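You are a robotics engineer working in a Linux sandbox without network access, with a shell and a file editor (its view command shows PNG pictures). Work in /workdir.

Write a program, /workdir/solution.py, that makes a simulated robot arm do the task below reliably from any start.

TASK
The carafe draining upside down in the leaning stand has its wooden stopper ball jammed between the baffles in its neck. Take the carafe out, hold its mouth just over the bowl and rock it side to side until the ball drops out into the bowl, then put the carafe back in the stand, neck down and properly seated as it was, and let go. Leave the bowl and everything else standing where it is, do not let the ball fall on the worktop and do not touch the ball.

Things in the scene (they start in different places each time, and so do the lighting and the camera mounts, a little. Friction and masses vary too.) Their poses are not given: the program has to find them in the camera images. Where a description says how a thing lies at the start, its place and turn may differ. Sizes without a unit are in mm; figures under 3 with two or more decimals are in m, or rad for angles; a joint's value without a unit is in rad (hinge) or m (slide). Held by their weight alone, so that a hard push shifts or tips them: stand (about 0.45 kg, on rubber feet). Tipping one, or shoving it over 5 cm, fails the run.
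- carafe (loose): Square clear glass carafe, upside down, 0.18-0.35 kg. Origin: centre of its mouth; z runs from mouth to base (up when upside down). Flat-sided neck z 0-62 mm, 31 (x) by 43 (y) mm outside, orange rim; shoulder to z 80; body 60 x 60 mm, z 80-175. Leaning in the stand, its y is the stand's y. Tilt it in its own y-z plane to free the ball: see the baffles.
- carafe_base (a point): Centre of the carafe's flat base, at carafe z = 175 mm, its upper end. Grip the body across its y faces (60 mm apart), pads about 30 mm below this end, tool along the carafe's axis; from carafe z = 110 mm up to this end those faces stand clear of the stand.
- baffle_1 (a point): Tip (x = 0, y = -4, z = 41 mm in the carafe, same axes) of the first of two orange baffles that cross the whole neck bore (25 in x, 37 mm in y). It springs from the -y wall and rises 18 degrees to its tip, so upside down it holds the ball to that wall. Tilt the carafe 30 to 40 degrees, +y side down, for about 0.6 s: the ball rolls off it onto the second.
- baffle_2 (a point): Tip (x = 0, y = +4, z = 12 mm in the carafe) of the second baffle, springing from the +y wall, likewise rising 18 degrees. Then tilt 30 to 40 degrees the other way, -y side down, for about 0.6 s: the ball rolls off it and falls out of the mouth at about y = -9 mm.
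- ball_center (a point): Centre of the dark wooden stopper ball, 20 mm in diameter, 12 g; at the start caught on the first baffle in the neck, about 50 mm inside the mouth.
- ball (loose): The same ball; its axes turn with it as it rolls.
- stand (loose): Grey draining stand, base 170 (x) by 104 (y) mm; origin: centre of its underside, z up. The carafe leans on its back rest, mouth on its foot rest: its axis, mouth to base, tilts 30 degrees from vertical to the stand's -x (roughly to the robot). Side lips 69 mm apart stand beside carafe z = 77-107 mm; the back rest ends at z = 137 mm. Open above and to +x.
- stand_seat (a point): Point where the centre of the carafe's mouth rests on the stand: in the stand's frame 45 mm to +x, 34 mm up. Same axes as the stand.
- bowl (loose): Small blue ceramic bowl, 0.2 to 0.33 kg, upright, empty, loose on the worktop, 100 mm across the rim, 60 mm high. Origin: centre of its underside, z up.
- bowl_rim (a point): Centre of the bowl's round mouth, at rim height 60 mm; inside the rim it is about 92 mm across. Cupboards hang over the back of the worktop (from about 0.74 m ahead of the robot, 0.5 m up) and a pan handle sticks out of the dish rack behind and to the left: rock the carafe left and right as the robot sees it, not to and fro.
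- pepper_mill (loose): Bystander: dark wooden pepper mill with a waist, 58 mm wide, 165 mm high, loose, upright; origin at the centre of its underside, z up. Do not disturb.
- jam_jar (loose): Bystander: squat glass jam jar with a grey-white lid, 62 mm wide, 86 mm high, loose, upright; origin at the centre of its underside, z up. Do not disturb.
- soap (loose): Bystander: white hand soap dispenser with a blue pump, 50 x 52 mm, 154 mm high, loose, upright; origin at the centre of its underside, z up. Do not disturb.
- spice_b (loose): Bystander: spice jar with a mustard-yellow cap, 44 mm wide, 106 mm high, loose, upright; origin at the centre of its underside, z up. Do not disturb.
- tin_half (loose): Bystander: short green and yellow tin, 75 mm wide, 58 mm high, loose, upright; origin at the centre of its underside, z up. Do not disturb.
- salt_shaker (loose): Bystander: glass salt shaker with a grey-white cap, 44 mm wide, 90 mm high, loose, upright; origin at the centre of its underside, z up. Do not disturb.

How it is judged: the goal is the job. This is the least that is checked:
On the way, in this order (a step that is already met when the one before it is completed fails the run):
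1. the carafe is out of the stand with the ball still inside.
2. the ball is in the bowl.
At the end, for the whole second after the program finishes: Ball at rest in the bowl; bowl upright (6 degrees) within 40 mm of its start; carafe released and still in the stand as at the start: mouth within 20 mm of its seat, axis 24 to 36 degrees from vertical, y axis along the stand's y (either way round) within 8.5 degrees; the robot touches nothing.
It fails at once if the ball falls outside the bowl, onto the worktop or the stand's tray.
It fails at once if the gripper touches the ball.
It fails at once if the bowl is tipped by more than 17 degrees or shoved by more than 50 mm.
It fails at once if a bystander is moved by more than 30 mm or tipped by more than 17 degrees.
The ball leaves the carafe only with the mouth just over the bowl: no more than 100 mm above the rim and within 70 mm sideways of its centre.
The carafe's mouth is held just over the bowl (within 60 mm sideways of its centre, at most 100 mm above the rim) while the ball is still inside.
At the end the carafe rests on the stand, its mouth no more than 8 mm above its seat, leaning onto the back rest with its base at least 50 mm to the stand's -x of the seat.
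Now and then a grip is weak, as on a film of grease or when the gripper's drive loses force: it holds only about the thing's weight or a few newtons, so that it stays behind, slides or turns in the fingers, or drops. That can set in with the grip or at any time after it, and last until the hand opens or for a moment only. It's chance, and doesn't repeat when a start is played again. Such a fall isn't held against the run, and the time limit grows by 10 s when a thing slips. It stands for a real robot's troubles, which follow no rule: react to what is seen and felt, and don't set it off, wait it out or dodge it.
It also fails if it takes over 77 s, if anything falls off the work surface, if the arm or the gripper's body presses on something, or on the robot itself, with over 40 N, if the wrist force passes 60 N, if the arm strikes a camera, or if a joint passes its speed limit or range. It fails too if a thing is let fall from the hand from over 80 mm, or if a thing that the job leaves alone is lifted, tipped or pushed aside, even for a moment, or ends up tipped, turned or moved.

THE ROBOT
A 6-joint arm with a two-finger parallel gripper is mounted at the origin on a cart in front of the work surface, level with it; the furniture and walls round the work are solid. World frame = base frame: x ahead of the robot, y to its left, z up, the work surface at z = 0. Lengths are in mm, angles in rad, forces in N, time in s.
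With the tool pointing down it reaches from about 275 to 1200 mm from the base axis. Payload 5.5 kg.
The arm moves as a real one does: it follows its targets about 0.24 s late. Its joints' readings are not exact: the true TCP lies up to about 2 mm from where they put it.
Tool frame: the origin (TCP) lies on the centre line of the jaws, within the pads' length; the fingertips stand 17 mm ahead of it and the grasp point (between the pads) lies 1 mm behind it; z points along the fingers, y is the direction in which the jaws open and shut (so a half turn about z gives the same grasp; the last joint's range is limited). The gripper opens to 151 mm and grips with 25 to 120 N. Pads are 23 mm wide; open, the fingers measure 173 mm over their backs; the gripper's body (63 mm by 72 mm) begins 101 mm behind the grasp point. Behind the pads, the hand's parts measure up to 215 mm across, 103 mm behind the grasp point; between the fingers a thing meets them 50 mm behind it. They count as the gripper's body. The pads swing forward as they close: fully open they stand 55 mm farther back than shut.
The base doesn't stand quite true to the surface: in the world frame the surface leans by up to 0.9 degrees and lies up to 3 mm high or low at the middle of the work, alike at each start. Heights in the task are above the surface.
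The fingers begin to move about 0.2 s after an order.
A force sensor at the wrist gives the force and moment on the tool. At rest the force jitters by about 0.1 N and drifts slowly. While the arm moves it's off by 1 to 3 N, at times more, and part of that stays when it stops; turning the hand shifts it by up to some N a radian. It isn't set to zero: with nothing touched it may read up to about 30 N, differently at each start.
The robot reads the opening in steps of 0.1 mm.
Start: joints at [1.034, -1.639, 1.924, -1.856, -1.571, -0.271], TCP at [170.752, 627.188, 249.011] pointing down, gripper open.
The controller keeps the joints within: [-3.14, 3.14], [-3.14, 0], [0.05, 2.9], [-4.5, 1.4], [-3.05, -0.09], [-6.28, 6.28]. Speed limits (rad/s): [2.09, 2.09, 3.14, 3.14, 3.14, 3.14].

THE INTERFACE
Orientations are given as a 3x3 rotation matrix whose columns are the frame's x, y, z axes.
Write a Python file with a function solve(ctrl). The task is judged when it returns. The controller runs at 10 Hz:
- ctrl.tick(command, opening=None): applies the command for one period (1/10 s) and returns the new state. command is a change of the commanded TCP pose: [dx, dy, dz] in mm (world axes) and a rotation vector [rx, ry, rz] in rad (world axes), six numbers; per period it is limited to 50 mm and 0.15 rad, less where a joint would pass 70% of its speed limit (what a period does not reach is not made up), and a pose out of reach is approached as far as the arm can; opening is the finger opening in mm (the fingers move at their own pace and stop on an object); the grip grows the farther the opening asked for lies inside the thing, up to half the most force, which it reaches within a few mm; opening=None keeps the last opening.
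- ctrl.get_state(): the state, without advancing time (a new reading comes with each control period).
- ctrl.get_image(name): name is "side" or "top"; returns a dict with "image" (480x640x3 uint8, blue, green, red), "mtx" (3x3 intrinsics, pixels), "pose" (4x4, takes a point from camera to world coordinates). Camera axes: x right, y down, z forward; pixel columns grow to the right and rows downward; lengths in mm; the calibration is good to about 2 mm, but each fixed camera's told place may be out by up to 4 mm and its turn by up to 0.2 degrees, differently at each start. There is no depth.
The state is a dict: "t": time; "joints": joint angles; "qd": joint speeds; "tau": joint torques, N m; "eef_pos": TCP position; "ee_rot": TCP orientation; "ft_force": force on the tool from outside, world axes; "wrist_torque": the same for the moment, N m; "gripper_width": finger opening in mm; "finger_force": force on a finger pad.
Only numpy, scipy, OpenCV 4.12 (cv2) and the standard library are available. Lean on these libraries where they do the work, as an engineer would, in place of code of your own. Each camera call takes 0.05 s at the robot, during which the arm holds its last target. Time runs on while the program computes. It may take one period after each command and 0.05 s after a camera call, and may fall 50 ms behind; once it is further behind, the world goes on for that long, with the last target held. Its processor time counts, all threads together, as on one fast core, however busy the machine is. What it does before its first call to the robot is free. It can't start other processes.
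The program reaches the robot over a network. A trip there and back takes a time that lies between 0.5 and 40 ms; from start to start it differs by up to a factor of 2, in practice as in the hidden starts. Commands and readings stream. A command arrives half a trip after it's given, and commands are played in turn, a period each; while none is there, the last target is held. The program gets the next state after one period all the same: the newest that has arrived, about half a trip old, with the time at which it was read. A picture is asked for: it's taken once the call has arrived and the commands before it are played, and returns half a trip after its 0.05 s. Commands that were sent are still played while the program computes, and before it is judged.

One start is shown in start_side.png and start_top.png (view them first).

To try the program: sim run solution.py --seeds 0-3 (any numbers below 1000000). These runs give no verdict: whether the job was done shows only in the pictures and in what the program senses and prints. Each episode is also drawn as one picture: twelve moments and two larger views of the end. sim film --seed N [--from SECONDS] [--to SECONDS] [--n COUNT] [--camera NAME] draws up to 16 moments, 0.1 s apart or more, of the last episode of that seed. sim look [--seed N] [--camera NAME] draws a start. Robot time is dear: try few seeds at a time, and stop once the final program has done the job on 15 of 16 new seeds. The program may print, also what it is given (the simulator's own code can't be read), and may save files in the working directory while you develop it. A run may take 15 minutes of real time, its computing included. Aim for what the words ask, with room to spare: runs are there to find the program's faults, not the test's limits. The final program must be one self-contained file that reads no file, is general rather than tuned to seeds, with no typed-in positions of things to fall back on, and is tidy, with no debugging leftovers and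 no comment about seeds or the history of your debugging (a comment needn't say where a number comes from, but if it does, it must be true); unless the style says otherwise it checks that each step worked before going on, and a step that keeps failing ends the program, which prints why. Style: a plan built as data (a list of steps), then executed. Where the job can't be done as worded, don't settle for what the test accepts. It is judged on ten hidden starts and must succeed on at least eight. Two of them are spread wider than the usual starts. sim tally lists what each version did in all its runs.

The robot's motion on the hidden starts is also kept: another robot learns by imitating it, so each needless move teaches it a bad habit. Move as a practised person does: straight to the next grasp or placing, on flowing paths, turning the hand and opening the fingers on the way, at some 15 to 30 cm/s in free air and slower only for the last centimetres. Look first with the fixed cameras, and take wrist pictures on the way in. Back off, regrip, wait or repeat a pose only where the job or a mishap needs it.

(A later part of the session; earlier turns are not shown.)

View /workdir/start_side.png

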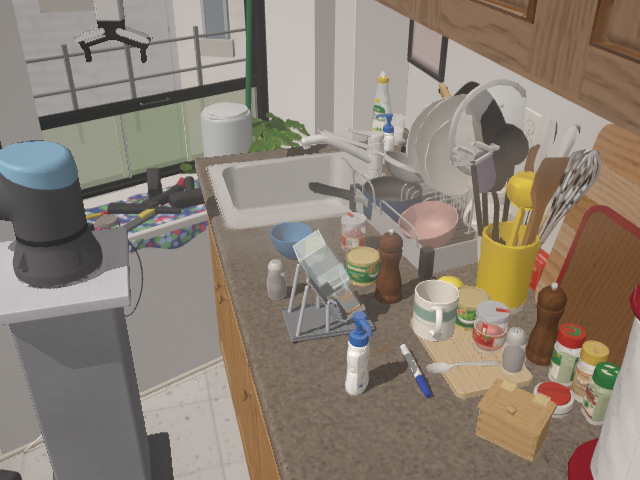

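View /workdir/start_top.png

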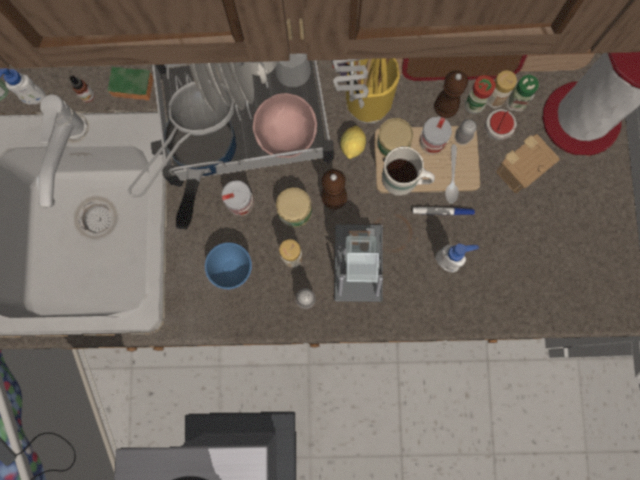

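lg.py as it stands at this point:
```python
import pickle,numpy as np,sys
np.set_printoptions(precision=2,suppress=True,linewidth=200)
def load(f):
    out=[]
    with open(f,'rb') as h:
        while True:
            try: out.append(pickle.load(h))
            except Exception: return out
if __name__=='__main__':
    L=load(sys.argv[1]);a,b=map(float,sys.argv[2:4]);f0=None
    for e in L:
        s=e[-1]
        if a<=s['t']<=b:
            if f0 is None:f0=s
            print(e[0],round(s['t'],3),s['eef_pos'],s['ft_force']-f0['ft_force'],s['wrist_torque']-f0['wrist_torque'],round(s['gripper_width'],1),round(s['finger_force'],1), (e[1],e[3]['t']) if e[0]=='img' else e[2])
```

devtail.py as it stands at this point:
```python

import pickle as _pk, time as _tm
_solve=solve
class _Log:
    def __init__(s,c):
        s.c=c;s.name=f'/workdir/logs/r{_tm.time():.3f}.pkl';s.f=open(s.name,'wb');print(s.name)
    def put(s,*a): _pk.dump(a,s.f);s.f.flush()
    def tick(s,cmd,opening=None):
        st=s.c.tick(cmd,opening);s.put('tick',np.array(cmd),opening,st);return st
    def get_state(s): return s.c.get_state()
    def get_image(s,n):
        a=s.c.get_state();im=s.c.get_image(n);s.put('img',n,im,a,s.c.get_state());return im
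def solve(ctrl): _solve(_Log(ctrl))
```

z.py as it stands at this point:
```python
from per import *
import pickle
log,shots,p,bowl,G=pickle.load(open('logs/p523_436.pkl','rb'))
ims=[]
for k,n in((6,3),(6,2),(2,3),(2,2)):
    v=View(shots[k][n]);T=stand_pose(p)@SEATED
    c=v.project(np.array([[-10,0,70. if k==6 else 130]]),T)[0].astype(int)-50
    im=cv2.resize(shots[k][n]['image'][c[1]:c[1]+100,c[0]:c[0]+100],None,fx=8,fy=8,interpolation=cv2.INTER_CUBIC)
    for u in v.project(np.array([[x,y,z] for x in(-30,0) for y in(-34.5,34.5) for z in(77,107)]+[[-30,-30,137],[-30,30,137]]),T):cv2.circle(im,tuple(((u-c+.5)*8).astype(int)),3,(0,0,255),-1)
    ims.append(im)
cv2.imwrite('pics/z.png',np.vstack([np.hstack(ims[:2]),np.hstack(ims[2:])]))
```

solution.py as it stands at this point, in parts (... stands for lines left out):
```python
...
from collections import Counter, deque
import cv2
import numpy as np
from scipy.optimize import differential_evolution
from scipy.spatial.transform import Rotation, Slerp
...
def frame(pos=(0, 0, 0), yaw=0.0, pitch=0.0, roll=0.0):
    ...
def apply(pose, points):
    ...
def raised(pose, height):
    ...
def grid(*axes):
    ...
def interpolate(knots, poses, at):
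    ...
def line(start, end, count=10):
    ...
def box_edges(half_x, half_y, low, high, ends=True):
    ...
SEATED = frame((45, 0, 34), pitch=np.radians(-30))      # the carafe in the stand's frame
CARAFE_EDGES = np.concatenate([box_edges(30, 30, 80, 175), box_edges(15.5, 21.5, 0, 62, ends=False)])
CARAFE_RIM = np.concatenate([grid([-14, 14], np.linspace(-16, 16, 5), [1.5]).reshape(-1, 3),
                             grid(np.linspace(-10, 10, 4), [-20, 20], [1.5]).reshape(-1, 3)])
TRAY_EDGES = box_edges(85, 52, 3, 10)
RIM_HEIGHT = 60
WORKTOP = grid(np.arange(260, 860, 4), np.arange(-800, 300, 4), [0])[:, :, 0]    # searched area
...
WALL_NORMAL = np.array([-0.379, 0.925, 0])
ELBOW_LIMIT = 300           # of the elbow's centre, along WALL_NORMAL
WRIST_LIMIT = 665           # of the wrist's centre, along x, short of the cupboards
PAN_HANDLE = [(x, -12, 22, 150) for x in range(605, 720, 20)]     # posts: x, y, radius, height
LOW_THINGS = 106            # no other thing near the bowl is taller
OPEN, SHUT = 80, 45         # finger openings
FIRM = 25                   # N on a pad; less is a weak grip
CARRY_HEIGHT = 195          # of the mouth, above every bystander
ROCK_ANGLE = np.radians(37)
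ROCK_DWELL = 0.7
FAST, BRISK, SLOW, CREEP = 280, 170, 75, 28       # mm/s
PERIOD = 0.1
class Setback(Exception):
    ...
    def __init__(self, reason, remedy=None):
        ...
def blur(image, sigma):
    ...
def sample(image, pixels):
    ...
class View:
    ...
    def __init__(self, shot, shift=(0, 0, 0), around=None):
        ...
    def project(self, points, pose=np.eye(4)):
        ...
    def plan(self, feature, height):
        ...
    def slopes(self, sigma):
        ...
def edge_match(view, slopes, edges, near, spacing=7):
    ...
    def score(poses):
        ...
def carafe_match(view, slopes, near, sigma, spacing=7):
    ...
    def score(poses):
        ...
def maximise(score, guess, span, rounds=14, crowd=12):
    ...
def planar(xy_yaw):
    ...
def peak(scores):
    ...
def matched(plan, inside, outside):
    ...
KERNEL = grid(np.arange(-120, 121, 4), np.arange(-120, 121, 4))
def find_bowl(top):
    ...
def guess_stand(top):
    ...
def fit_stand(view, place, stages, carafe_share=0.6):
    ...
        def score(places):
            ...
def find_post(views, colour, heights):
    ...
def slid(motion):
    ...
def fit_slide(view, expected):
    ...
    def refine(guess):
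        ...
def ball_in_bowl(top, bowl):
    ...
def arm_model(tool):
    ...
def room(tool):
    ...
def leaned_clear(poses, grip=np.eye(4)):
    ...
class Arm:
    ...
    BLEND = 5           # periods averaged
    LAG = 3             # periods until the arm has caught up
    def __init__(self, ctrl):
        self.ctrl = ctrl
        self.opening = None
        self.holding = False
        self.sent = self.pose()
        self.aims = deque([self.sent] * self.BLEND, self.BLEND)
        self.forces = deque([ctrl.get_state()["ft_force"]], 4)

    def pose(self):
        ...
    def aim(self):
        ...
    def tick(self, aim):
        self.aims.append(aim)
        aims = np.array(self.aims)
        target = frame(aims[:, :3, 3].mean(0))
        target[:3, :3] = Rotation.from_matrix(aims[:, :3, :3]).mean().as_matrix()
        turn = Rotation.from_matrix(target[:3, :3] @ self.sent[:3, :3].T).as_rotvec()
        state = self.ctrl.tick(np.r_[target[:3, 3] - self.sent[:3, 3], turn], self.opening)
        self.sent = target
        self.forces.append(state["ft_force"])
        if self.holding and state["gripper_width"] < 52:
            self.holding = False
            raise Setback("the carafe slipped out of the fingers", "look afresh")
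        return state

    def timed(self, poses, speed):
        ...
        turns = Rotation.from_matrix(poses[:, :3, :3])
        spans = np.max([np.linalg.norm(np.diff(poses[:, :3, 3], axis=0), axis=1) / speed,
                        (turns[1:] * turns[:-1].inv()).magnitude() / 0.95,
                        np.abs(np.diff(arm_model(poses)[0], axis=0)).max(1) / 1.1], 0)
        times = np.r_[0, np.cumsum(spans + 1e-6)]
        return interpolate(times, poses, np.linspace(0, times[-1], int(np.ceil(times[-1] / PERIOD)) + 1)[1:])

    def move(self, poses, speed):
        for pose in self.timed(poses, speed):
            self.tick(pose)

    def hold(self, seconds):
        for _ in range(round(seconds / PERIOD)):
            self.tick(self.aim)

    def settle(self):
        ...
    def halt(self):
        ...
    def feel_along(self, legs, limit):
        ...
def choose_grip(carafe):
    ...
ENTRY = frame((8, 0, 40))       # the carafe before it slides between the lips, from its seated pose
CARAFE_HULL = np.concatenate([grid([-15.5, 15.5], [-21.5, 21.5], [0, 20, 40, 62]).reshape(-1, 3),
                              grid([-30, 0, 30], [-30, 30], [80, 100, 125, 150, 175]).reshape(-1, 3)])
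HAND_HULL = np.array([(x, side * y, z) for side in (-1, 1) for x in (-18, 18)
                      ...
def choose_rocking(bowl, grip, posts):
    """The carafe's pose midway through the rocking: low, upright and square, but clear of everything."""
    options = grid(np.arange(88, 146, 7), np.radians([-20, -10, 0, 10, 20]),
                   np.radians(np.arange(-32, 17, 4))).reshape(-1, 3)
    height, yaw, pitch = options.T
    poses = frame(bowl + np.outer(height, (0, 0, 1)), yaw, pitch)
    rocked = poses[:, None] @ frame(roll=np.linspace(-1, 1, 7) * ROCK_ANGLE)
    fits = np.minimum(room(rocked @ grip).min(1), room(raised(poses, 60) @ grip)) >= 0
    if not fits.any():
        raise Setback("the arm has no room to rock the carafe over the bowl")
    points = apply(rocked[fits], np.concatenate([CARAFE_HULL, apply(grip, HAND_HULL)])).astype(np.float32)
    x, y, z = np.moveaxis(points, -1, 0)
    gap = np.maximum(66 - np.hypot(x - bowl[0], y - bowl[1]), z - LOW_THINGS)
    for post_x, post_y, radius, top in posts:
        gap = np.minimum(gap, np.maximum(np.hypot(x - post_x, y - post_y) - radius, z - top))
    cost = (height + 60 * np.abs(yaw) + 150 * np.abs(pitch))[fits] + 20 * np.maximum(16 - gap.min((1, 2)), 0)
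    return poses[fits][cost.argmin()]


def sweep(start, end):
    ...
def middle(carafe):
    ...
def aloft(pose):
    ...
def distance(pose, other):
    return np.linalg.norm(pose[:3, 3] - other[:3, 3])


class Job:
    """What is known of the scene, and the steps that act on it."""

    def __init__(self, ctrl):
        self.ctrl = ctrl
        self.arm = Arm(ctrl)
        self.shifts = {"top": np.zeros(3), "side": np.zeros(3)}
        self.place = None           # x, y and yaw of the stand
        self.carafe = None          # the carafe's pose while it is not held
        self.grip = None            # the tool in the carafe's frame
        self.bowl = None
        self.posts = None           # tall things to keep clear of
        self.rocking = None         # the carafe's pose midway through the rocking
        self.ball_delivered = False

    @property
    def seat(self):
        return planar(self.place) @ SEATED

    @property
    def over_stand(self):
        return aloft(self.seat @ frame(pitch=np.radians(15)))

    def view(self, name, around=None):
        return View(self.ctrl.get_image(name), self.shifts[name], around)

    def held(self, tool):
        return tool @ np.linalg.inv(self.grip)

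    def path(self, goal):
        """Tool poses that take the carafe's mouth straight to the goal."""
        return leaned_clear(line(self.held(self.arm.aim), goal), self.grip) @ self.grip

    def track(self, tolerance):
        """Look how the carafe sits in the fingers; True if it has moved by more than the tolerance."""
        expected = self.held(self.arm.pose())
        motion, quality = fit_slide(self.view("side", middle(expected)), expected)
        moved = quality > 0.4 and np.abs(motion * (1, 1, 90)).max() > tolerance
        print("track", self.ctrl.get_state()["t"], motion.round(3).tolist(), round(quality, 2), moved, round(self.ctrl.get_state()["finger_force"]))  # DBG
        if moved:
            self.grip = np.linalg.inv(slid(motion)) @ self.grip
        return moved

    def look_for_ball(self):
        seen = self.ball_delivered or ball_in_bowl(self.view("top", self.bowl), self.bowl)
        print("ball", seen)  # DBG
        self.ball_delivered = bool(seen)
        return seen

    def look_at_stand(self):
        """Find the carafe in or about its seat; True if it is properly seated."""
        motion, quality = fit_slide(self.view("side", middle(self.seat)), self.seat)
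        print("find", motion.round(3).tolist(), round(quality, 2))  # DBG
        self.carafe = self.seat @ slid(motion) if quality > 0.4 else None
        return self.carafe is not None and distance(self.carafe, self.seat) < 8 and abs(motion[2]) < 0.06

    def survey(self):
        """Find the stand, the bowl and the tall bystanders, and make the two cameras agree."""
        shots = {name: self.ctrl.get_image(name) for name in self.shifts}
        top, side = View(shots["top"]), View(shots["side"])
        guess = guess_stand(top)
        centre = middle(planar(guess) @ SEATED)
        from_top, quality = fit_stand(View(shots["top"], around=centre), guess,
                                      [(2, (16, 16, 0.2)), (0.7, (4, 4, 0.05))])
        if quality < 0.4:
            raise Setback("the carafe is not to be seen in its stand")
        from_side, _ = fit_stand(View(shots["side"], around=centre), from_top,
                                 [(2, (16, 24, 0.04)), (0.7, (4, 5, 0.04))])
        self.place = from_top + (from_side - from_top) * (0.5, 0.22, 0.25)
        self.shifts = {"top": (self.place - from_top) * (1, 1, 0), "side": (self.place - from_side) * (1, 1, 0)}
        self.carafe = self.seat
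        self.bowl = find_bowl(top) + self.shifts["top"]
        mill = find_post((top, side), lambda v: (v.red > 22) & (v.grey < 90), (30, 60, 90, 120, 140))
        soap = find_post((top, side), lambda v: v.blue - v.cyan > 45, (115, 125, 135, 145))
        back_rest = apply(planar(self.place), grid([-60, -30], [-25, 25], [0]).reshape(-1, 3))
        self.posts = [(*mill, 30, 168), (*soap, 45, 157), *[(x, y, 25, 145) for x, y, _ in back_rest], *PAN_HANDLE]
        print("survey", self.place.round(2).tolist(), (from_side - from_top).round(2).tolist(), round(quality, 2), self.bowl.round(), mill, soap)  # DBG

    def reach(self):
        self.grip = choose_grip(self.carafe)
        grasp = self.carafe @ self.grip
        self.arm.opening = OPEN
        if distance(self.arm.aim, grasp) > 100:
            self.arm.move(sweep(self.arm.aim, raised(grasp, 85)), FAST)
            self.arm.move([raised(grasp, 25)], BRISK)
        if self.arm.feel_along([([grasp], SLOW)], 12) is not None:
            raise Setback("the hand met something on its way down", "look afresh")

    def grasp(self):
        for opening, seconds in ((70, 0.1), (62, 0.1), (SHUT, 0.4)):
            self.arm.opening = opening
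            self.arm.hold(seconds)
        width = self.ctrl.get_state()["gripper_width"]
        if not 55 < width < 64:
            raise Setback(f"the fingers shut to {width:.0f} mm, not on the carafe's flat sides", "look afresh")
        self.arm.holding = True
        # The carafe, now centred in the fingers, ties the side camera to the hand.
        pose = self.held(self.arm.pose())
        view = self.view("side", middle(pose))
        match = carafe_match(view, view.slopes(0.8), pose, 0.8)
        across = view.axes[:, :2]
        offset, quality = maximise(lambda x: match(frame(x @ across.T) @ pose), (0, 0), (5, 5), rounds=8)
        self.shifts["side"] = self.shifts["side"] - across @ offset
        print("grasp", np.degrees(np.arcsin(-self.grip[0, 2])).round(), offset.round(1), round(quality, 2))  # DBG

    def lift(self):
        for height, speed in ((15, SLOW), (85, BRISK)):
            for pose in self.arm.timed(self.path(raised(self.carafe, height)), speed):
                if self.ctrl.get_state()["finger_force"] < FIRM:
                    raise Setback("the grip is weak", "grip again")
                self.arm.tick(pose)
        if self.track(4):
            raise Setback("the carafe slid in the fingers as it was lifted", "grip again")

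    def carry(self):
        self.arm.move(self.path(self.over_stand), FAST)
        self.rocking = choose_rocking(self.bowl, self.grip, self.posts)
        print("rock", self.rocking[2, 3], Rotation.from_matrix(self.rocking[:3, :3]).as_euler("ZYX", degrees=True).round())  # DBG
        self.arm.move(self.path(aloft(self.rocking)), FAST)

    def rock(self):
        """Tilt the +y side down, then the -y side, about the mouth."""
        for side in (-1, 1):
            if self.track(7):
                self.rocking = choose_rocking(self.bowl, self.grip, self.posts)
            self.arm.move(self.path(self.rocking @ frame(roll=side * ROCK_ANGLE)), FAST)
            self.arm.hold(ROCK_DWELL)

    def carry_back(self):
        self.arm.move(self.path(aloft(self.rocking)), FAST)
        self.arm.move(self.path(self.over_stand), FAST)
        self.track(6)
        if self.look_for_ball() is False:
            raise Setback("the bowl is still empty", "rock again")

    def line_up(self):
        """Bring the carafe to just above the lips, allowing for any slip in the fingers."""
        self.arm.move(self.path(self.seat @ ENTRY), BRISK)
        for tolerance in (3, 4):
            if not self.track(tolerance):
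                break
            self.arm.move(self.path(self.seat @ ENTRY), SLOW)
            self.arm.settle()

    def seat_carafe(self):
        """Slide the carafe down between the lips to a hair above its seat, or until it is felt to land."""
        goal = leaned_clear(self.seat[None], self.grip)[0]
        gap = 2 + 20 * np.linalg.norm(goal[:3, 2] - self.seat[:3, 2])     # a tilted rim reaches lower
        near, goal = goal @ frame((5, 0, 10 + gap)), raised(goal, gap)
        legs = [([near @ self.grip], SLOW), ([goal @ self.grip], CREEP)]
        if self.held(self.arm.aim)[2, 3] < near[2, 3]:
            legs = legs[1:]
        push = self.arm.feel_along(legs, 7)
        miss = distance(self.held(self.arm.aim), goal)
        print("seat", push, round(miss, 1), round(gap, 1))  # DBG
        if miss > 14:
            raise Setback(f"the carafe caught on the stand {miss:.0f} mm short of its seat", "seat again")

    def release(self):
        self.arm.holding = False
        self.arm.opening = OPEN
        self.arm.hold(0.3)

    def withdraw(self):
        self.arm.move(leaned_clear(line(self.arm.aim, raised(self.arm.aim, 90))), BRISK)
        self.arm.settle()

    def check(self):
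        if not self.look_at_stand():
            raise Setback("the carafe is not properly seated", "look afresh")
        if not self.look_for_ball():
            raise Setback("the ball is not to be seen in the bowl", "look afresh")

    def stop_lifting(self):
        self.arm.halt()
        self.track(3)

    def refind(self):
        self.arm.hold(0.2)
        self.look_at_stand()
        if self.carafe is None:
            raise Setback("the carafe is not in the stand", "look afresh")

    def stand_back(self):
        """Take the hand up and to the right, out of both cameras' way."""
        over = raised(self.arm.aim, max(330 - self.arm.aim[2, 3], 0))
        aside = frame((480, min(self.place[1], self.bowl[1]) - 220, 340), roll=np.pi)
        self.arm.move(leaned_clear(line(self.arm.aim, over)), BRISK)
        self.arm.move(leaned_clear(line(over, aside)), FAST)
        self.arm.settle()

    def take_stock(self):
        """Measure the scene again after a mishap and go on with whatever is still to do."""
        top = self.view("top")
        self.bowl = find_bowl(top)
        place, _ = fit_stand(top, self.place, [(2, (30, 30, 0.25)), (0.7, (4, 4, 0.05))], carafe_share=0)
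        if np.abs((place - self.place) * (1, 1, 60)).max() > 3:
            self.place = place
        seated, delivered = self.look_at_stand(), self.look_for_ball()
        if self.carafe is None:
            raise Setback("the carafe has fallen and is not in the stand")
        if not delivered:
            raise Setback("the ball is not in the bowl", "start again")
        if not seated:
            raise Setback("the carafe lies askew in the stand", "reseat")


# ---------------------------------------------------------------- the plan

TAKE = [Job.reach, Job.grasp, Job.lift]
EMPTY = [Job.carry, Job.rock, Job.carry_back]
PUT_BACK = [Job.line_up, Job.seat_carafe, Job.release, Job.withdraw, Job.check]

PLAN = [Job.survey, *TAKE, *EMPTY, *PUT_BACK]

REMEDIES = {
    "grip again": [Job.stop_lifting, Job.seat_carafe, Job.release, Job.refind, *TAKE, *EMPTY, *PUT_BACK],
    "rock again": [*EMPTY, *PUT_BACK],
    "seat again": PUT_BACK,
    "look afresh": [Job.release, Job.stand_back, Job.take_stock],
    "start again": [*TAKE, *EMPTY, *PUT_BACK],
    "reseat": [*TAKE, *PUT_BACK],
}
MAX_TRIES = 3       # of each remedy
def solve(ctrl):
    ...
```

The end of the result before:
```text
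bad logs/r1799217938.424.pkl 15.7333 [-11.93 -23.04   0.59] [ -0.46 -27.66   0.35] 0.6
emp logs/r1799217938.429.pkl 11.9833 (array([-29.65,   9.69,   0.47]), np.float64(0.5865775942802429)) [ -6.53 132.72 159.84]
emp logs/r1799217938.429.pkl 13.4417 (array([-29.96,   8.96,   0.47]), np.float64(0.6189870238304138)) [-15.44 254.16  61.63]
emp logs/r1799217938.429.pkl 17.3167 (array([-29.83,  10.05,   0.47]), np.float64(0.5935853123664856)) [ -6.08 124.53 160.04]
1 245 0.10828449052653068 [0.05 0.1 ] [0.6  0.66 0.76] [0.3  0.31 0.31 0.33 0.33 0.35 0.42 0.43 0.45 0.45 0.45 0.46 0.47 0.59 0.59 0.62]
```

```bash
cd /workdir; python3 - <<'E'
s=open('solution.py').read()
def rep(a,b):
    global s
    assert s.count(a)==1,a
    s=s.replace(a,b)
def span(a,b,new):
    global s
    i=s.index(a);j=s.index(b,i);s=s[:i]+new+s[j:]
rep('''        target = frame(aims[:, :3, 3].mean(0))
''','''        step = aims[:, :3, 3].mean(0) - self.sent[:3, 3]
        step *= FAST * PERIOD / max(np.linalg.norm(step), FAST * PERIOD)
        target = frame(self.sent[:3, 3] + step)
''')
rep("np.r_[target[:3, 3] - self.sent[:3, 3], turn]","np.r_[step, turn]")
rep('''    def move(self, poses, speed):
        for pose in self.timed(poses, speed):
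            self.tick(pose)
''','''    def move(self, poses, speed, firm=False):
        """Follow the poses; with `firm`, only for as long as the grip keeps its force."""
        for pose in self.timed(poses, speed):
            if firm and self.ctrl.get_state()["finger_force"] < FIRM:
                raise Setback("the grip is weak", "grip again")
            self.tick(pose)
''')
rep("moved = quality > 0.4 and","moved = quality > 0.5 and")
span("        self.carafe = self.seat @ slid(motion) if","    def survey",'''        found = quality > 0.5 and motion[:2].min() > -12        # it cannot lie inside the rests
        self.carafe = self.seat @ slid(motion) if found else None
        seated = found and distance(self.carafe, self.seat) < 8 and abs(motion[2]) < 0.06
        if seated:
            self.carafe = self.seat
        return seated

''')
rep('''        if self.arm.feel_along([([grasp], SLOW)], 12) is not None:''','''        if distance(self.arm.aim, grasp) > 3 and self.arm.feel_along([([grasp], SLOW)], 12) is not None:''')
rep('''        self.arm.holding = True
''','''        self.arm.holding = True
        self.grip = np.linalg.inv(self.carafe) @ self.arm.aim
''')
span("    def lift(self)","    def seat_carafe",'''    def lift(self):
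        self.arm.move(self.path(raised(self.carafe, 15)), SLOW, firm=True)
        self.arm.move(self.path(raised(self.carafe, 85)), BRISK, firm=True)
        if self.track(4):
            raise Setback("the carafe slid in the fingers", "grip again")

    def carry(self):
        self.arm.move(self.path(self.over_stand), FAST, firm=True)
        self.rocking = choose_rocking(self.bowl, self.grip, self.posts)
        print("rock", self.rocking[2, 3], Rotation.from_matrix(self.rocking[:3, :3]).as_euler("ZYX", degrees=True).round())  # DBG
        self.arm.move(self.path(aloft(self.rocking)), FAST, firm=True)
        if self.track(8):
            raise Setback("the carafe slid in the fingers", "grip again")

    def tilt_left(self):
        """With the +y side down, the ball rolls from the first baffle onto the second."""
        self.arm.move(self.path(self.rocking @ frame(roll=-ROCK_ANGLE)), FAST)
        self.arm.hold(ROCK_DWELL)
        if self.track(8):
            self.rocking = choose_rocking(self.bowl, self.grip, self.posts)

    def tilt_right(self):
        """With the -y side down, the ball rolls off the second baffle and out."""
        self.arm.move(self.path(self.rocking @ frame(roll=ROCK_ANGLE)), FAST)
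        self.arm.hold(ROCK_DWELL)

    def carry_back(self):
        self.arm.move(self.path(aloft(self.rocking)), FAST)
        self.arm.move(self.path(self.over_stand), FAST)
        self.track(6)
        self.arm.move(self.path(line(self.over_stand, self.seat @ ENTRY)[4]), BRISK)
        if self.look_for_ball() is False:
            raise Setback("the bowl is still empty", "rock again")

    def line_up(self):
        """Bring the carafe to just above the lips, allowing for any slip in the fingers."""
        self.arm.move(self.path(self.seat @ ENTRY), BRISK)
        for tolerance in (3, 4):
            if not self.track(tolerance):
                break
            self.arm.move(self.path(self.seat @ ENTRY), SLOW)
            self.arm.settle()

''')
rep('''        goal = leaned_clear(self.seat[None], self.grip)[0]
''','''        if distance(self.held(self.arm.aim), self.seat) < 4:
            return
        goal = leaned_clear(self.seat[None], self.grip)[0]
''')
rep('''        if miss > 14:
''','''        if miss > 14:
            sideways = self.seat[:3, 1]
            self.place = self.place + sideways * (1, 1, 0) * np.clip(push @ sideways, -3, 3)
''')
span("    def stop_lifting","    def refind",'''    def bring_back(self):
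        """Break off with the carafe still in the fingers and return it to the stand."""
        if distance(self.held(self.arm.pose()), self.seat) < 60:
            self.arm.halt()
        self.track(3)
        carafe = self.held(self.arm.aim)
        if np.linalg.norm((carafe - self.seat)[:2, 3]) > 60:
            self.arm.move(self.path(aloft(carafe)), FAST)
            self.arm.move(self.path(self.over_stand), FAST)
            self.track(6)
        if distance(carafe, self.seat) > 45:
            self.line_up()

''')
rep("[Job.stop_lifting,","[Job.bring_back,")
rep("Job.carry, Job.rock, Job.carry_back","Job.carry, Job.tilt_left, Job.tilt_right, Job.carry_back")
open('solution.py','w').write(s)

d=open('devtail.py').read()
d=d.replace("        st=s.c.tick(cmd,opening);","""        if opening==SHUT:
            s.k=getattr(s,'k',0)+1
            if not getattr(s,'over',0) and INJ:
                a,n,w=INJ
                if a<=s.k<a+n: opening=w;s.began=1
        elif getattr(s,'began',0): s.over=1
        st=s.c.tick(cmd,opening);""")
open('devtail.py','w').write(d)
E
cat > dev.sh <<'E'
(cat solution.py; echo "INJ=${2:-None}"; cat devtail.py) > dev.py; sim run dev.py --seeds $1 | tee -a runs.txt | grep -v drawn
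E
python3 lg.py logs/r1799217938.429.pkl 6.3 7.3;  bash dev.sh 4 "(24,999,60.0)"
```

```text
tick 6.375 [ 493.83 -282.62  153.61] [0. 0. 0.] [0. 0. 0.] 70.2 0.0 45
tick 6.475 [ 493.85 -282.64  153.58] [ 0.2  -0.1   0.38] [-0.01 -0.01 -0.01] 62.0 0.1 45
tick 6.575 [ 493.96 -282.79  153.9 ] [-6.18  3.35  9.22] [1.29 0.93 0.54] 59.0 61.0 45
tick 6.675 [ 493.95 -282.82  153.92] [-5.85  3.12  9.3 ] [1.27 0.87 0.53] 59.0 61.0 45
img 6.733 [ 493.93 -282.88  153.9 ] [-2.55 -0.39  4.12] [-0.13  0.38 -0.1 ] 59.0 62.7 ('side', 6.675)
tick 6.833 [ 493.88 -282.71  153.63] [ 1.25 -1.07 -0.25] [-0.3  -0.22 -0.14] 59.9 9.8 45
tick 6.933 [ 493.83 -282.64  153.79] [ 0.54 -1.03 -0.61] [-0.18  0.05 -0.11] 59.9 7.6 45
tick 7.033 [ 493.8  -282.63  154.26] [-0.13 -0.45 -0.43] [-0.12  0.12 -0.07] 59.9 7.5 45
tick 7.133 [ 493.81 -282.67  154.68] [ 0.36 -0.72 -0.55] [-0.09  0.1  -0.06] 59.9 7.5 45
img 7.2 [ 493.82 -282.68  154.84] [ 0.32 -0.48 -0.48] [-0.07  0.11 -0.06] 59.9 7.5 ('side', 7.1333)
tick 7.3 [ 493.82 -282.7   154.99] [ 0.47 -0.41 -0.45] [-0.05  0.1  -0.05] 59.9 7.5 45
seed 4: ran (21.57 s, 0.69 s of it while the program computed)
  peaks (forces smoothed over 0.04 s; joint_speed as a share of its limit): {'wrist_N': 9.7, 'joint_speed': 0.28}
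  printed:
    /workdir/logs/r1799218365.754.pkl
    survey [472.9, -208.44, -0.34] [3.43, -0.22, 0.02] 0.64 [ 590. -304.    0.] [ 696. -364.] [ 640. -124.]
    grasp 26.0 [0.8 1.3] 0.77
    track 6.8833 [0.527, 0.426, 0.003] 0.8 False 64
    rock 95.0 [  0. -16.   0.]
    track 7.8417 [1.539, -0.887, -0.006] 0.78 False 64
    track 9.3583 [9.866, 6.045, 0.015] 0.56 True 0
    track 12.7833 [15.487, -19.748, -0.2] 0.47 False 0
    ball None
    track 13.95 [-44.134, -51.405, 0.456] 0.27 False 0
    seat None 0.0 2.0
    find [-5.509, -42.065, -0.134] 0.33
    17.075
    At 'check' the carafe is not properly seated: look afresh.
    find [-6.187, -42.808, -0.137] 0.31
    ball False
    Gave up at 'take_stock': the carafe has fallen and is not in the stand.
1 run
```

```bash
cd /workdir; python3 lg.py logs/r1799218365.754.pkl 7.8 9.6; ls -t pics | head -1; cp pics/$(ls -t pics | head -1) pics/last.png
```

View /workdir/pics/last.png

```text
img 7.842 [ 499.   -238.92  326.21] [0. 0. 0.] [0. 0. 0.] 58.8 63.9 ('side', 7.7833)
tick 7.942 [ 510.37 -252.46  329.85] [ 0.19  0.11 -0.47] [-0.21 -0.14  0.03] 58.8 63.9 45
tick 8.042 [ 519.92 -263.81  330.46] [-0.19 -1.08 -0.1 ] [-0.14 -0.08  0.03] 58.8 63.9 45
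tick 8.142 [ 529.25 -273.67  328.11] [-0.24 -2.59  0.49] [-0.18 -0.11  0.04] 58.8 63.9 60.0
tick 8.242 [ 537.47 -279.89  322.59] [ 0.16 -2.24  0.38] [-0.08 -0.14  0.06] 58.8 63.9 60.0
tick 8.342 [ 543.89 -281.06  313.64] [-0.37 -1.86  2.16] [-0.02 -0.05  0.08] 60.0 0.6 60.0
tick 8.442 [ 548.23 -276.56  301.2 ] [-1.22 -1.36  0.59] [ 0.45 -0.18  0.04] 60.0 1.2 60.0
tick 8.542 [ 550.97 -267.89  285.94] [-1.84 -0.57  2.61] [0.67 0.05 0.01] 60.0 0.0 60.0
tick 8.642 [ 552.9  -257.23  268.59] [ 0.17 -0.61  1.5 ] [ 1.02  0.01 -0.04] 60.0 0.0 60.0
tick 8.742 [ 554.37 -246.41  251.01] [-0.35  0.79  0.66] [ 1.36 -0.06 -0.06] 60.0 0.0 60.0
tick 8.842 [ 555.54 -236.82  235.53] [-0.38  1.75  0.82] [ 1.6  -0.11 -0.05] 60.0 0.0 60.0
tick 8.942 [ 556.48 -229.18  222.98] [0.8  1.43 0.05] [ 1.77 -0.13 -0.09] 60.0 0.0 60.0
tick 9.042 [ 557.22 -223.74  214.03] [-0.71  0.69  1.16] [ 1.88 -0.16 -0.07] 60.0 0.0 60.0
tick 9.142 [ 557.67 -220.55  208.76] [0.27 0.3  1.57] [ 1.89 -0.15 -0.08] 60.0 0.0 60.0
tick 9.242 [ 557.96 -219.07  206.35] [0.29 0.12 1.25] [ 1.83 -0.13 -0.06] 60.0 0.0 60.0
img 9.3 [ 558.07 -218.65  205.7 ] [-0.3  -0.03  1.12] [ 1.83 -0.13 -0.06] 60.0 0.0 ('side', 9.2417)
tick 9.458 [ 558.19 -218.2   204.95] [-0.41  0.04  1.58] [ 1.85 -0.14 -0.07] 60.0 0.0 60.0
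tick 9.558 [ 558.06 -218.69  205.07] [-0.12  0.35  1.37] [ 1.89 -0.13 -0.06] 60.0 0.0 60.0
film_42_4.png
```

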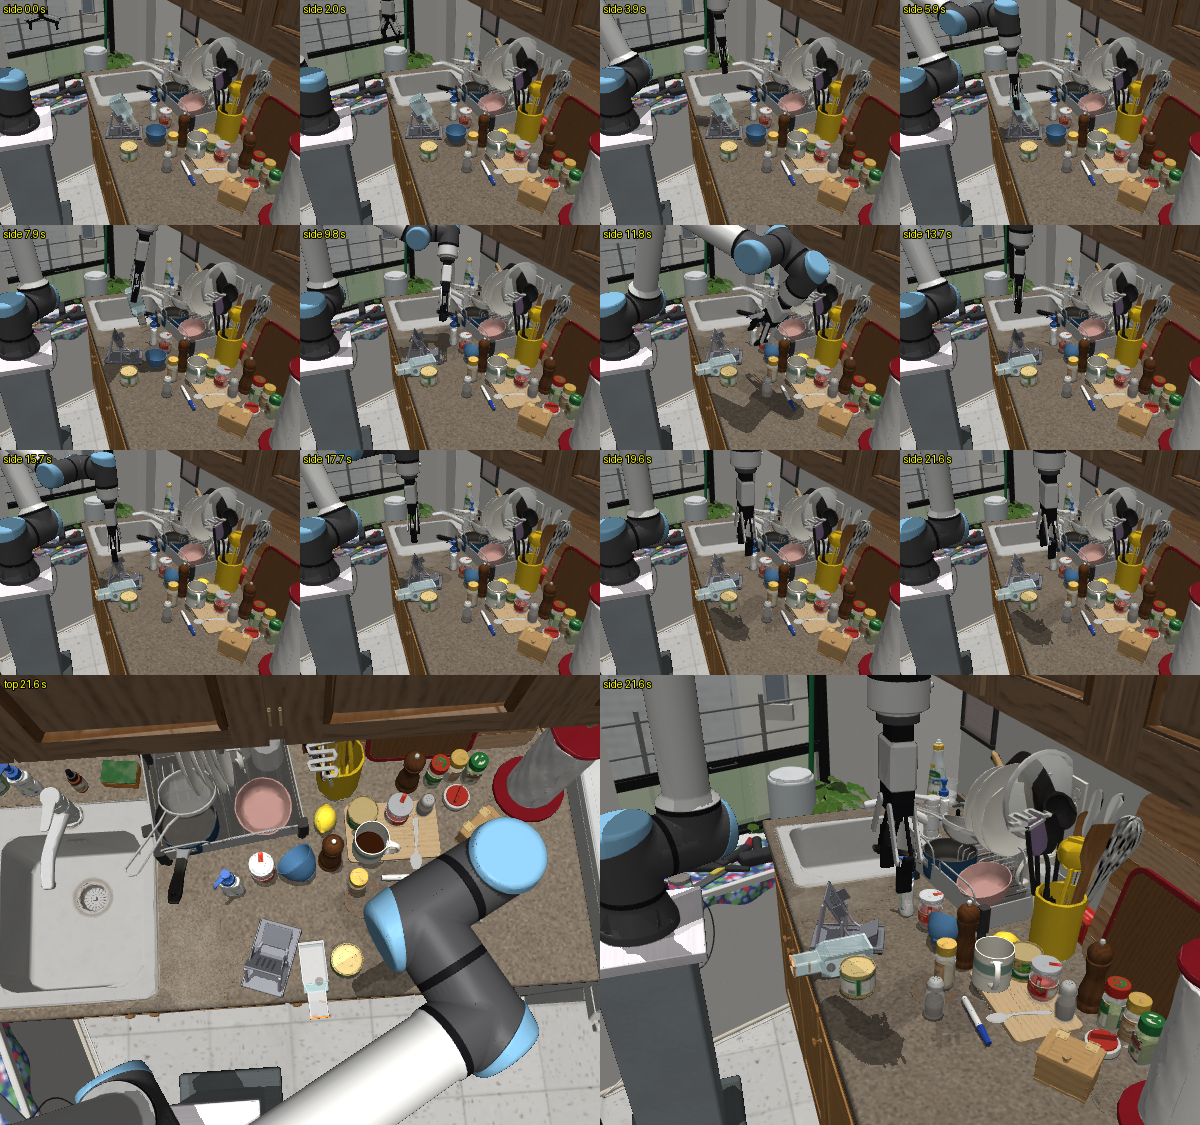

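```bash
cd /workdir; python3 - <<'E'
s=open('solution.py').read()
def rep(a,b):
    global s
    assert s.count(a)==1,a
    s=s.replace(a,b)
rep('''        if self.holding and state["gripper_width"] < 52:''','''        self.squeezes.append(state["finger_force"])
        if self.holding and (state["gripper_width"] < 52 or max(self.squeezes) < 0.2):''')
rep('''["ft_force"]], 4)
''','''["ft_force"]], 4)
        self.squeezes = deque(maxlen=3)
''')
rep("moved = quality > 0.5 and","moved = quality > 0.57 and")
open('solution.py','w').write(s)
E
bash dev.sh 2 "(23,999,59.65)"; bash dev.sh 5 "(45,999,59.7)"
```

```text
seed 2: ran (19.0 s, 0.3 s of it while the program computed)
  peaks (forces smoothed over 0.04 s; joint_speed as a share of its limit): {'wrist_N': 11.3, 'joint_speed': 0.29}
  printed:
    /workdir/logs/r1799218465.407.pkl
    survey [496.55, -190.62, -0.33] [-1.52, 8.0, 0.02] 0.69 [ 567. -426.    0.] [ 664. -268.] [ 648. -180.]
    grasp 24.0 [ 0.7 -1.5] 0.76
    track 6.9333 [-0.143, 0.23, -0.006] 0.79 False 64
    rock 95.0 [  0. -12.   0.]
    track 8.3 [-1.293, -2.485, 0.029] 0.84 False 15
    track 9.7583 [-2.47, -2.245, 0.012] 0.69 False 15
    track 13.5167 [-2.135, -1.471, 0.023] 0.89 False 15
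    ball True
    track 14.6417 [-2.897, -1.342, 0.013] 0.76 False 15
    seat None 0.0 2.0
    find [0.31, 0.063, -0.009] 0.78
    ball True
    Done: the ball is in the bowl and the carafe is back in its stand.
1 run
seed 5: ran (20.02 s, 0.33 s of it while the program computed)
  peaks (forces smoothed over 0.04 s; joint_speed as a share of its limit): {'wrist_N': 10.3, 'joint_speed': 0.42}
  printed:
    /workdir/logs/r1799218513.750.pkl
    survey [472.32, -301.37, -0.17] [0.37, 5.73, 0.01] 0.62 [468. -23.   0.] [ 592. -104.] [ 528. -524.]
    grasp 10.0 [1.2 0.9] 0.7
    track 7.4083 [0.597, 1.11, -0.0] 0.68 False 64
    rock 88.0 [0. 0. 0.]
    track 8.975 [-2.729, 1.744, -0.024] 0.7 False 64
    track 10.4417 [-2.575, 0.403, 0.002] 0.83 False 65
    track 14.4083 [-2.118, 0.308, -0.032] 0.67 False 13
    ball None
    track 15.6083 [-0.546, -0.394, -0.018] 0.67 False 13
    seat None 0.0 2.0
    find [0.0, 0.0, -0.006] 0.69
    ball True
    Done: the ball is in the bowl and the carafe is back in its stand.
1 run
```

```bash
cd /workdir; bash dev.sh 2 "(19,999,59.9)" > a.txt; bash dev.sh 4 "(50,999,59.92)" > b.txt; cat a.txt b.txt
```

```text
seed 2: ran (25.17 s, 0.41 s of it while the program computed)
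  peaks (forces smoothed over 0.04 s; joint_speed as a share of its limit): {'wrist_N': 11.3, 'joint_speed': 0.29}
  printed:
    /workdir/logs/r1799218575.071.pkl
    survey [496.55, -190.62, -0.33] [-1.52, 8.0, 0.02] 0.69 [ 567. -426.    0.] [ 664. -268.] [ 648. -180.]
    grasp 24.0 [ 1.  -1.8] 0.78
    track 6.875 [-0.453, 0.237, -0.015] 0.79 False 64
    rock 95.0 [  0. -12.   0.]
    7.775
    At 'carry' the grip is weak: grip again.
    track 7.8417 [0.892, -0.588, -0.003] 0.81 False 13
    track 8.5 [0.0, -1.177, -0.004] 0.83 False 13
    track 9.4583 [-1.279, -0.214, -0.013] 0.79 False 13
    seat None 0.0 2.0
    find [-0.238, -0.734, -0.001] 0.77
    grasp 24.0 [-1.1  0.3] 0.75
    track 13.0583 [0.827, 0.571, -0.017] 0.79 False 64
    rock 95.0 [  0. -12.   0.]
    track 14.475 [1.974, -1.334, -0.002] 0.84 False 64
    track 15.9333 [1.023, -0.129, -0.02] 0.72 False 65
    track 19.6917 [0.549, -0.218, -0.006] 0.86 False 65
    ball True
    track 20.8167 [-0.107, -0.721, -0.022] 0.77 False 65
    seat None 0.0 2.0
    find [0.512, -0.386, -0.004] 0.77
    ball True
    Done: the ball is in the bowl and the carafe is back in its stand.
1 run
seed 4: ran (18.43 s, 0.33 s of it while the program computed)
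  peaks (forces smoothed over 0.04 s; joint_speed as a share of its limit): {'wrist_N': 9.71, 'joint_speed': 0.29}
  printed:
    /workdir/logs/r1799218655.177.pkl
    survey [472.9, -208.44, -0.34] [3.43, -0.22, 0.02] 0.64 [ 590. -304.    0.] [ 696. -364.] [ 640. -124.]
    grasp 26.0 [0.7 1.4] 0.78
    track 6.9167 [0.419, 0.606, 0.001] 0.8 False 64
    rock 95.0 [  0. -16.   0.]
    track 7.875 [1.548, -0.53, -0.006] 0.78 False 64
    track 9.3333 [-1.113, -0.244, -0.013] 0.93 False 65
    track 12.7 [-0.511, 0.085, -0.003] 0.81 False 4
    ball True
    track 13.8667 [-1.324, -1.293, 0.005] 0.73 False 3
    seat [-3.05531586  0.57383197  7.55006586] 2.9 2.0
    find [0.234, 0.224, -0.002] 0.77
    ball True
    Done: the ball is in the bowl and the carafe is back in its stand.
1 run
```

```bash
cd /workdir; bash dev.sh 4 "(17,1,60.05)" > a.txt; bash dev.sh 2 "(68,1,60.05)" > b.txt; bash dev.sh 0 "(66,999,59.97)" > c.txt; cat a.txt b.txt c.txt
```

```text
seed 4: ran (25.77 s, 0.35 s of it while the program computed)
  peaks (forces smoothed over 0.04 s; joint_speed as a share of its limit): {'wrist_N': 10.27, 'joint_speed': 0.29}
  printed:
    /workdir/logs/r1799218716.097.pkl
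    survey [472.9, -208.44, -0.34] [3.43, -0.22, 0.02] 0.64 [ 590. -304.    0.] [ 696. -364.] [ 640. -124.]
    grasp 26.0 [0.8 1.3] 0.77
    track 6.8583 [0.372, 0.7, 0.002] 0.79 False 64
    rock 95.0 [  0. -16.   0.]
    7.5583
    At 'carry' the grip is weak: grip again.
    track 7.6917 [-4.338, -9.902, 0.041] 0.74 True 66
    track 8.15 [-1.644, -2.793, 0.006] 0.79 False 66
    track 9.1167 [-3.046, -3.607, 0.002] 0.74 True 66
    track 10.075 [0.68, 1.492, 0.008] 0.78 False 66
    seat None 0.0 2.0
    find [-0.087, 0.202, -0.001] 0.77
    grasp 26.0 [0. 0.] 0.78
    track 14.4583 [0.067, 1.436, -0.01] 0.8 False 64
    rock 95.0 [  0. -16.   0.]
    track 15.4667 [1.521, -1.097, 0.001] 0.79 False 64
    track 16.9333 [-1.212, -0.477, -0.017] 0.92 False 65
    track 20.2917 [-0.579, 0.402, -0.003] 0.81 False 65
    ball True
    track 21.4167 [-0.956, -1.213, -0.005] 0.73 False 65
    seat None 0.0 2.0
    find [0.0, 0.0, 0.0] 0.78
    ball True
    Done: the ball is in the bowl and the carafe is back in its stand.
1 run
seed 2: ran (19.04 s, 0.34 s of it while the program computed)
  peaks (forces smoothed over 0.04 s; joint_speed as a share of its limit): {'wrist_N': 11.29, 'joint_speed': 0.29}
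  printed:
    /workdir/logs/r1799218796.386.pkl
    survey [496.55, -190.62, -0.33] [-1.52, 8.0, 0.02] 0.69 [ 567. -426.    0.] [ 664. -268.] [ 648. -180.]
    grasp 24.0 [ 1.  -1.7] 0.75
    track 6.8583 [-0.601, 0.296, -0.007] 0.79 False 64
    rock 95.0 [  0. -12.   0.]
    track 8.225 [0.635, -1.853, -0.004] 0.83 False 64
    track 9.7333 [-0.103, -0.084, -0.02] 0.73 False 65
    track 13.4917 [-0.451, 0.138, -0.006] 0.88 False 66
    ball True
    track 14.6167 [-0.941, -0.724, -0.018] 0.77 False 66
    seat None 0.0 2.0
    find [-0.962, -1.116, -0.003] 0.77
    ball True
    Done: the ball is in the bowl and the carafe is back in its stand.
1 run
seed 0: ran (21.06 s, 0.54 s of it while the program computed)
  peaks (forces smoothed over 0.04 s; joint_speed as a share of its limit): {'wrist_N': 9.36, 'joint_speed': 0.28}
  printed:
    /workdir/logs/r1799218858.251.pkl
    survey [511.7, -142.12, -0.38] [-4.42, 0.82, 0.05] 0.67 [ 614. -340.    0.] [ 684. -132.] [ 716. -276.]
    grasp 26.0 [ 0.4 -0.2] 0.78
    track 6.6833 [-0.12, 0.135, -0.014] 0.8 False 64
    rock 95.0 [  0. -20.   0.]
    track 7.9417 [2.138, -2.013, 0.006] 0.86 False 64
    track 9.4083 [0.433, -0.746, -0.009] 0.97 False 65
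    track 13.0667 [0.119, -0.475, 0.004] 0.87 False 4
    ball True
    track 14.25 [-1.113, -1.855, 0.007] 0.75 False 1
    seat [-0.631534    1.04482805  7.96051304] 30.2 2.0
    15.15
    At 'seat_carafe' the carafe caught on the stand 30 mm short of its seat: seat again.
    track 15.3917 [-8.057, -21.79, 0.015] 0.76 True 1
    16.1917
    At 'line_up' the carafe slipped out of the fingers: look afresh.
    find [-0.325, -0.66, -0.0] 0.76
    ball True
    Done: the ball is in the bowl and the carafe is back in its stand.
1 run
```

```bash
cd /workdir; python3 - <<'E'
s=open('solution.py').read()
a='''        miss = distance(self.held(self.arm.aim), goal)
'''
s=s.replace(a,'''        if push is None:
            return
        self.track(3)
'''+a)
open('solution.py','w').write(s)
E
for o in 15 -15; do (sed "s/find_bowl(top) + self.shifts\[\"top\"\]/find_bowl(top) + self.shifts[\"top\"] + (0,$o,0)/; s/np.arange(88, 146, 7)/[144]/" solution.py; echo INJ=None; cat devtail.py) > dev.py; sim run dev.py --seeds 6 | grep -E "seed|ball|rock|Done|Gave"; cp pics/$(ls -t pics | head -1) pics/off$o.png; done; python3 -c "
import cv2,numpy as np
cv2.imwrite('pics/z.png',np.vstack([cv2.imread(f'pics/off{o}.png')[675:] for o in(15,-15)]))"
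```

View /workdir/pics/z.png

```text
seed 6: ran (18.17 s, 0.25 s of it while the program computed)
    rock 144.0 [  0. -12.   0.]
    ball True
    ball True
    Done: the ball is in the bowl and the carafe is back in its stand.
seed 6 drawn, picture: /workdir/pics/film_50_6.png
seed 6: ran (18.28 s, 0.17 s of it while the program computed)
    rock 144.0 [  0. -12.   0.]
    ball True
    ball True
    Done: the ball is in the bowl and the carafe is back in its stand.
seed 6 drawn, picture: /workdir/pics/film_51_6.png
```

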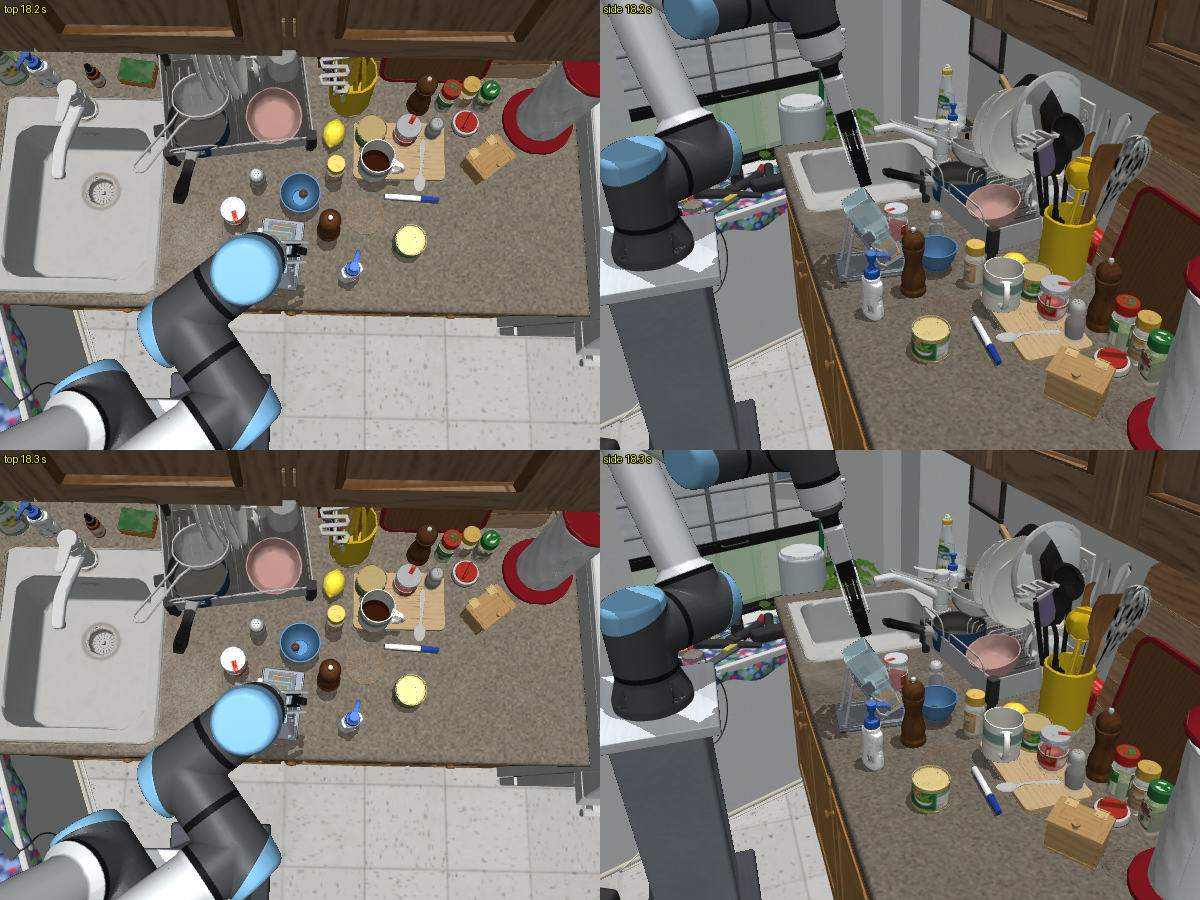

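```bash
cd /workdir; f=$(sim film --seed 6 --from 13.5 --to 18.2 --n 16 --camera top | awk '{print $2}'); python3 - $f <<'E'
import cv2,sys,numpy as np
im=cv2.imread(sys.argv[1]);print(im.shape)
H,W=im.shape[0]//4,im.shape[1]//4
T=[cv2.resize(im[r*H:(r+1)*H,c*W:(c+1)*W][int(H*.428)-14:int(H*.428)+14,W//2-14:W//2+14],None,fx=9,fy=9,interpolation=cv2.INTER_CUBIC) for r in range(4) for c in range(4)]
cv2.imwrite('pics/z.png',np.vstack([np.hstack(T[i:i+4]) for i in range(0,16,4)]))
E
```

View /workdir/pics/z.png

```text
(900, 1200, 3)
```

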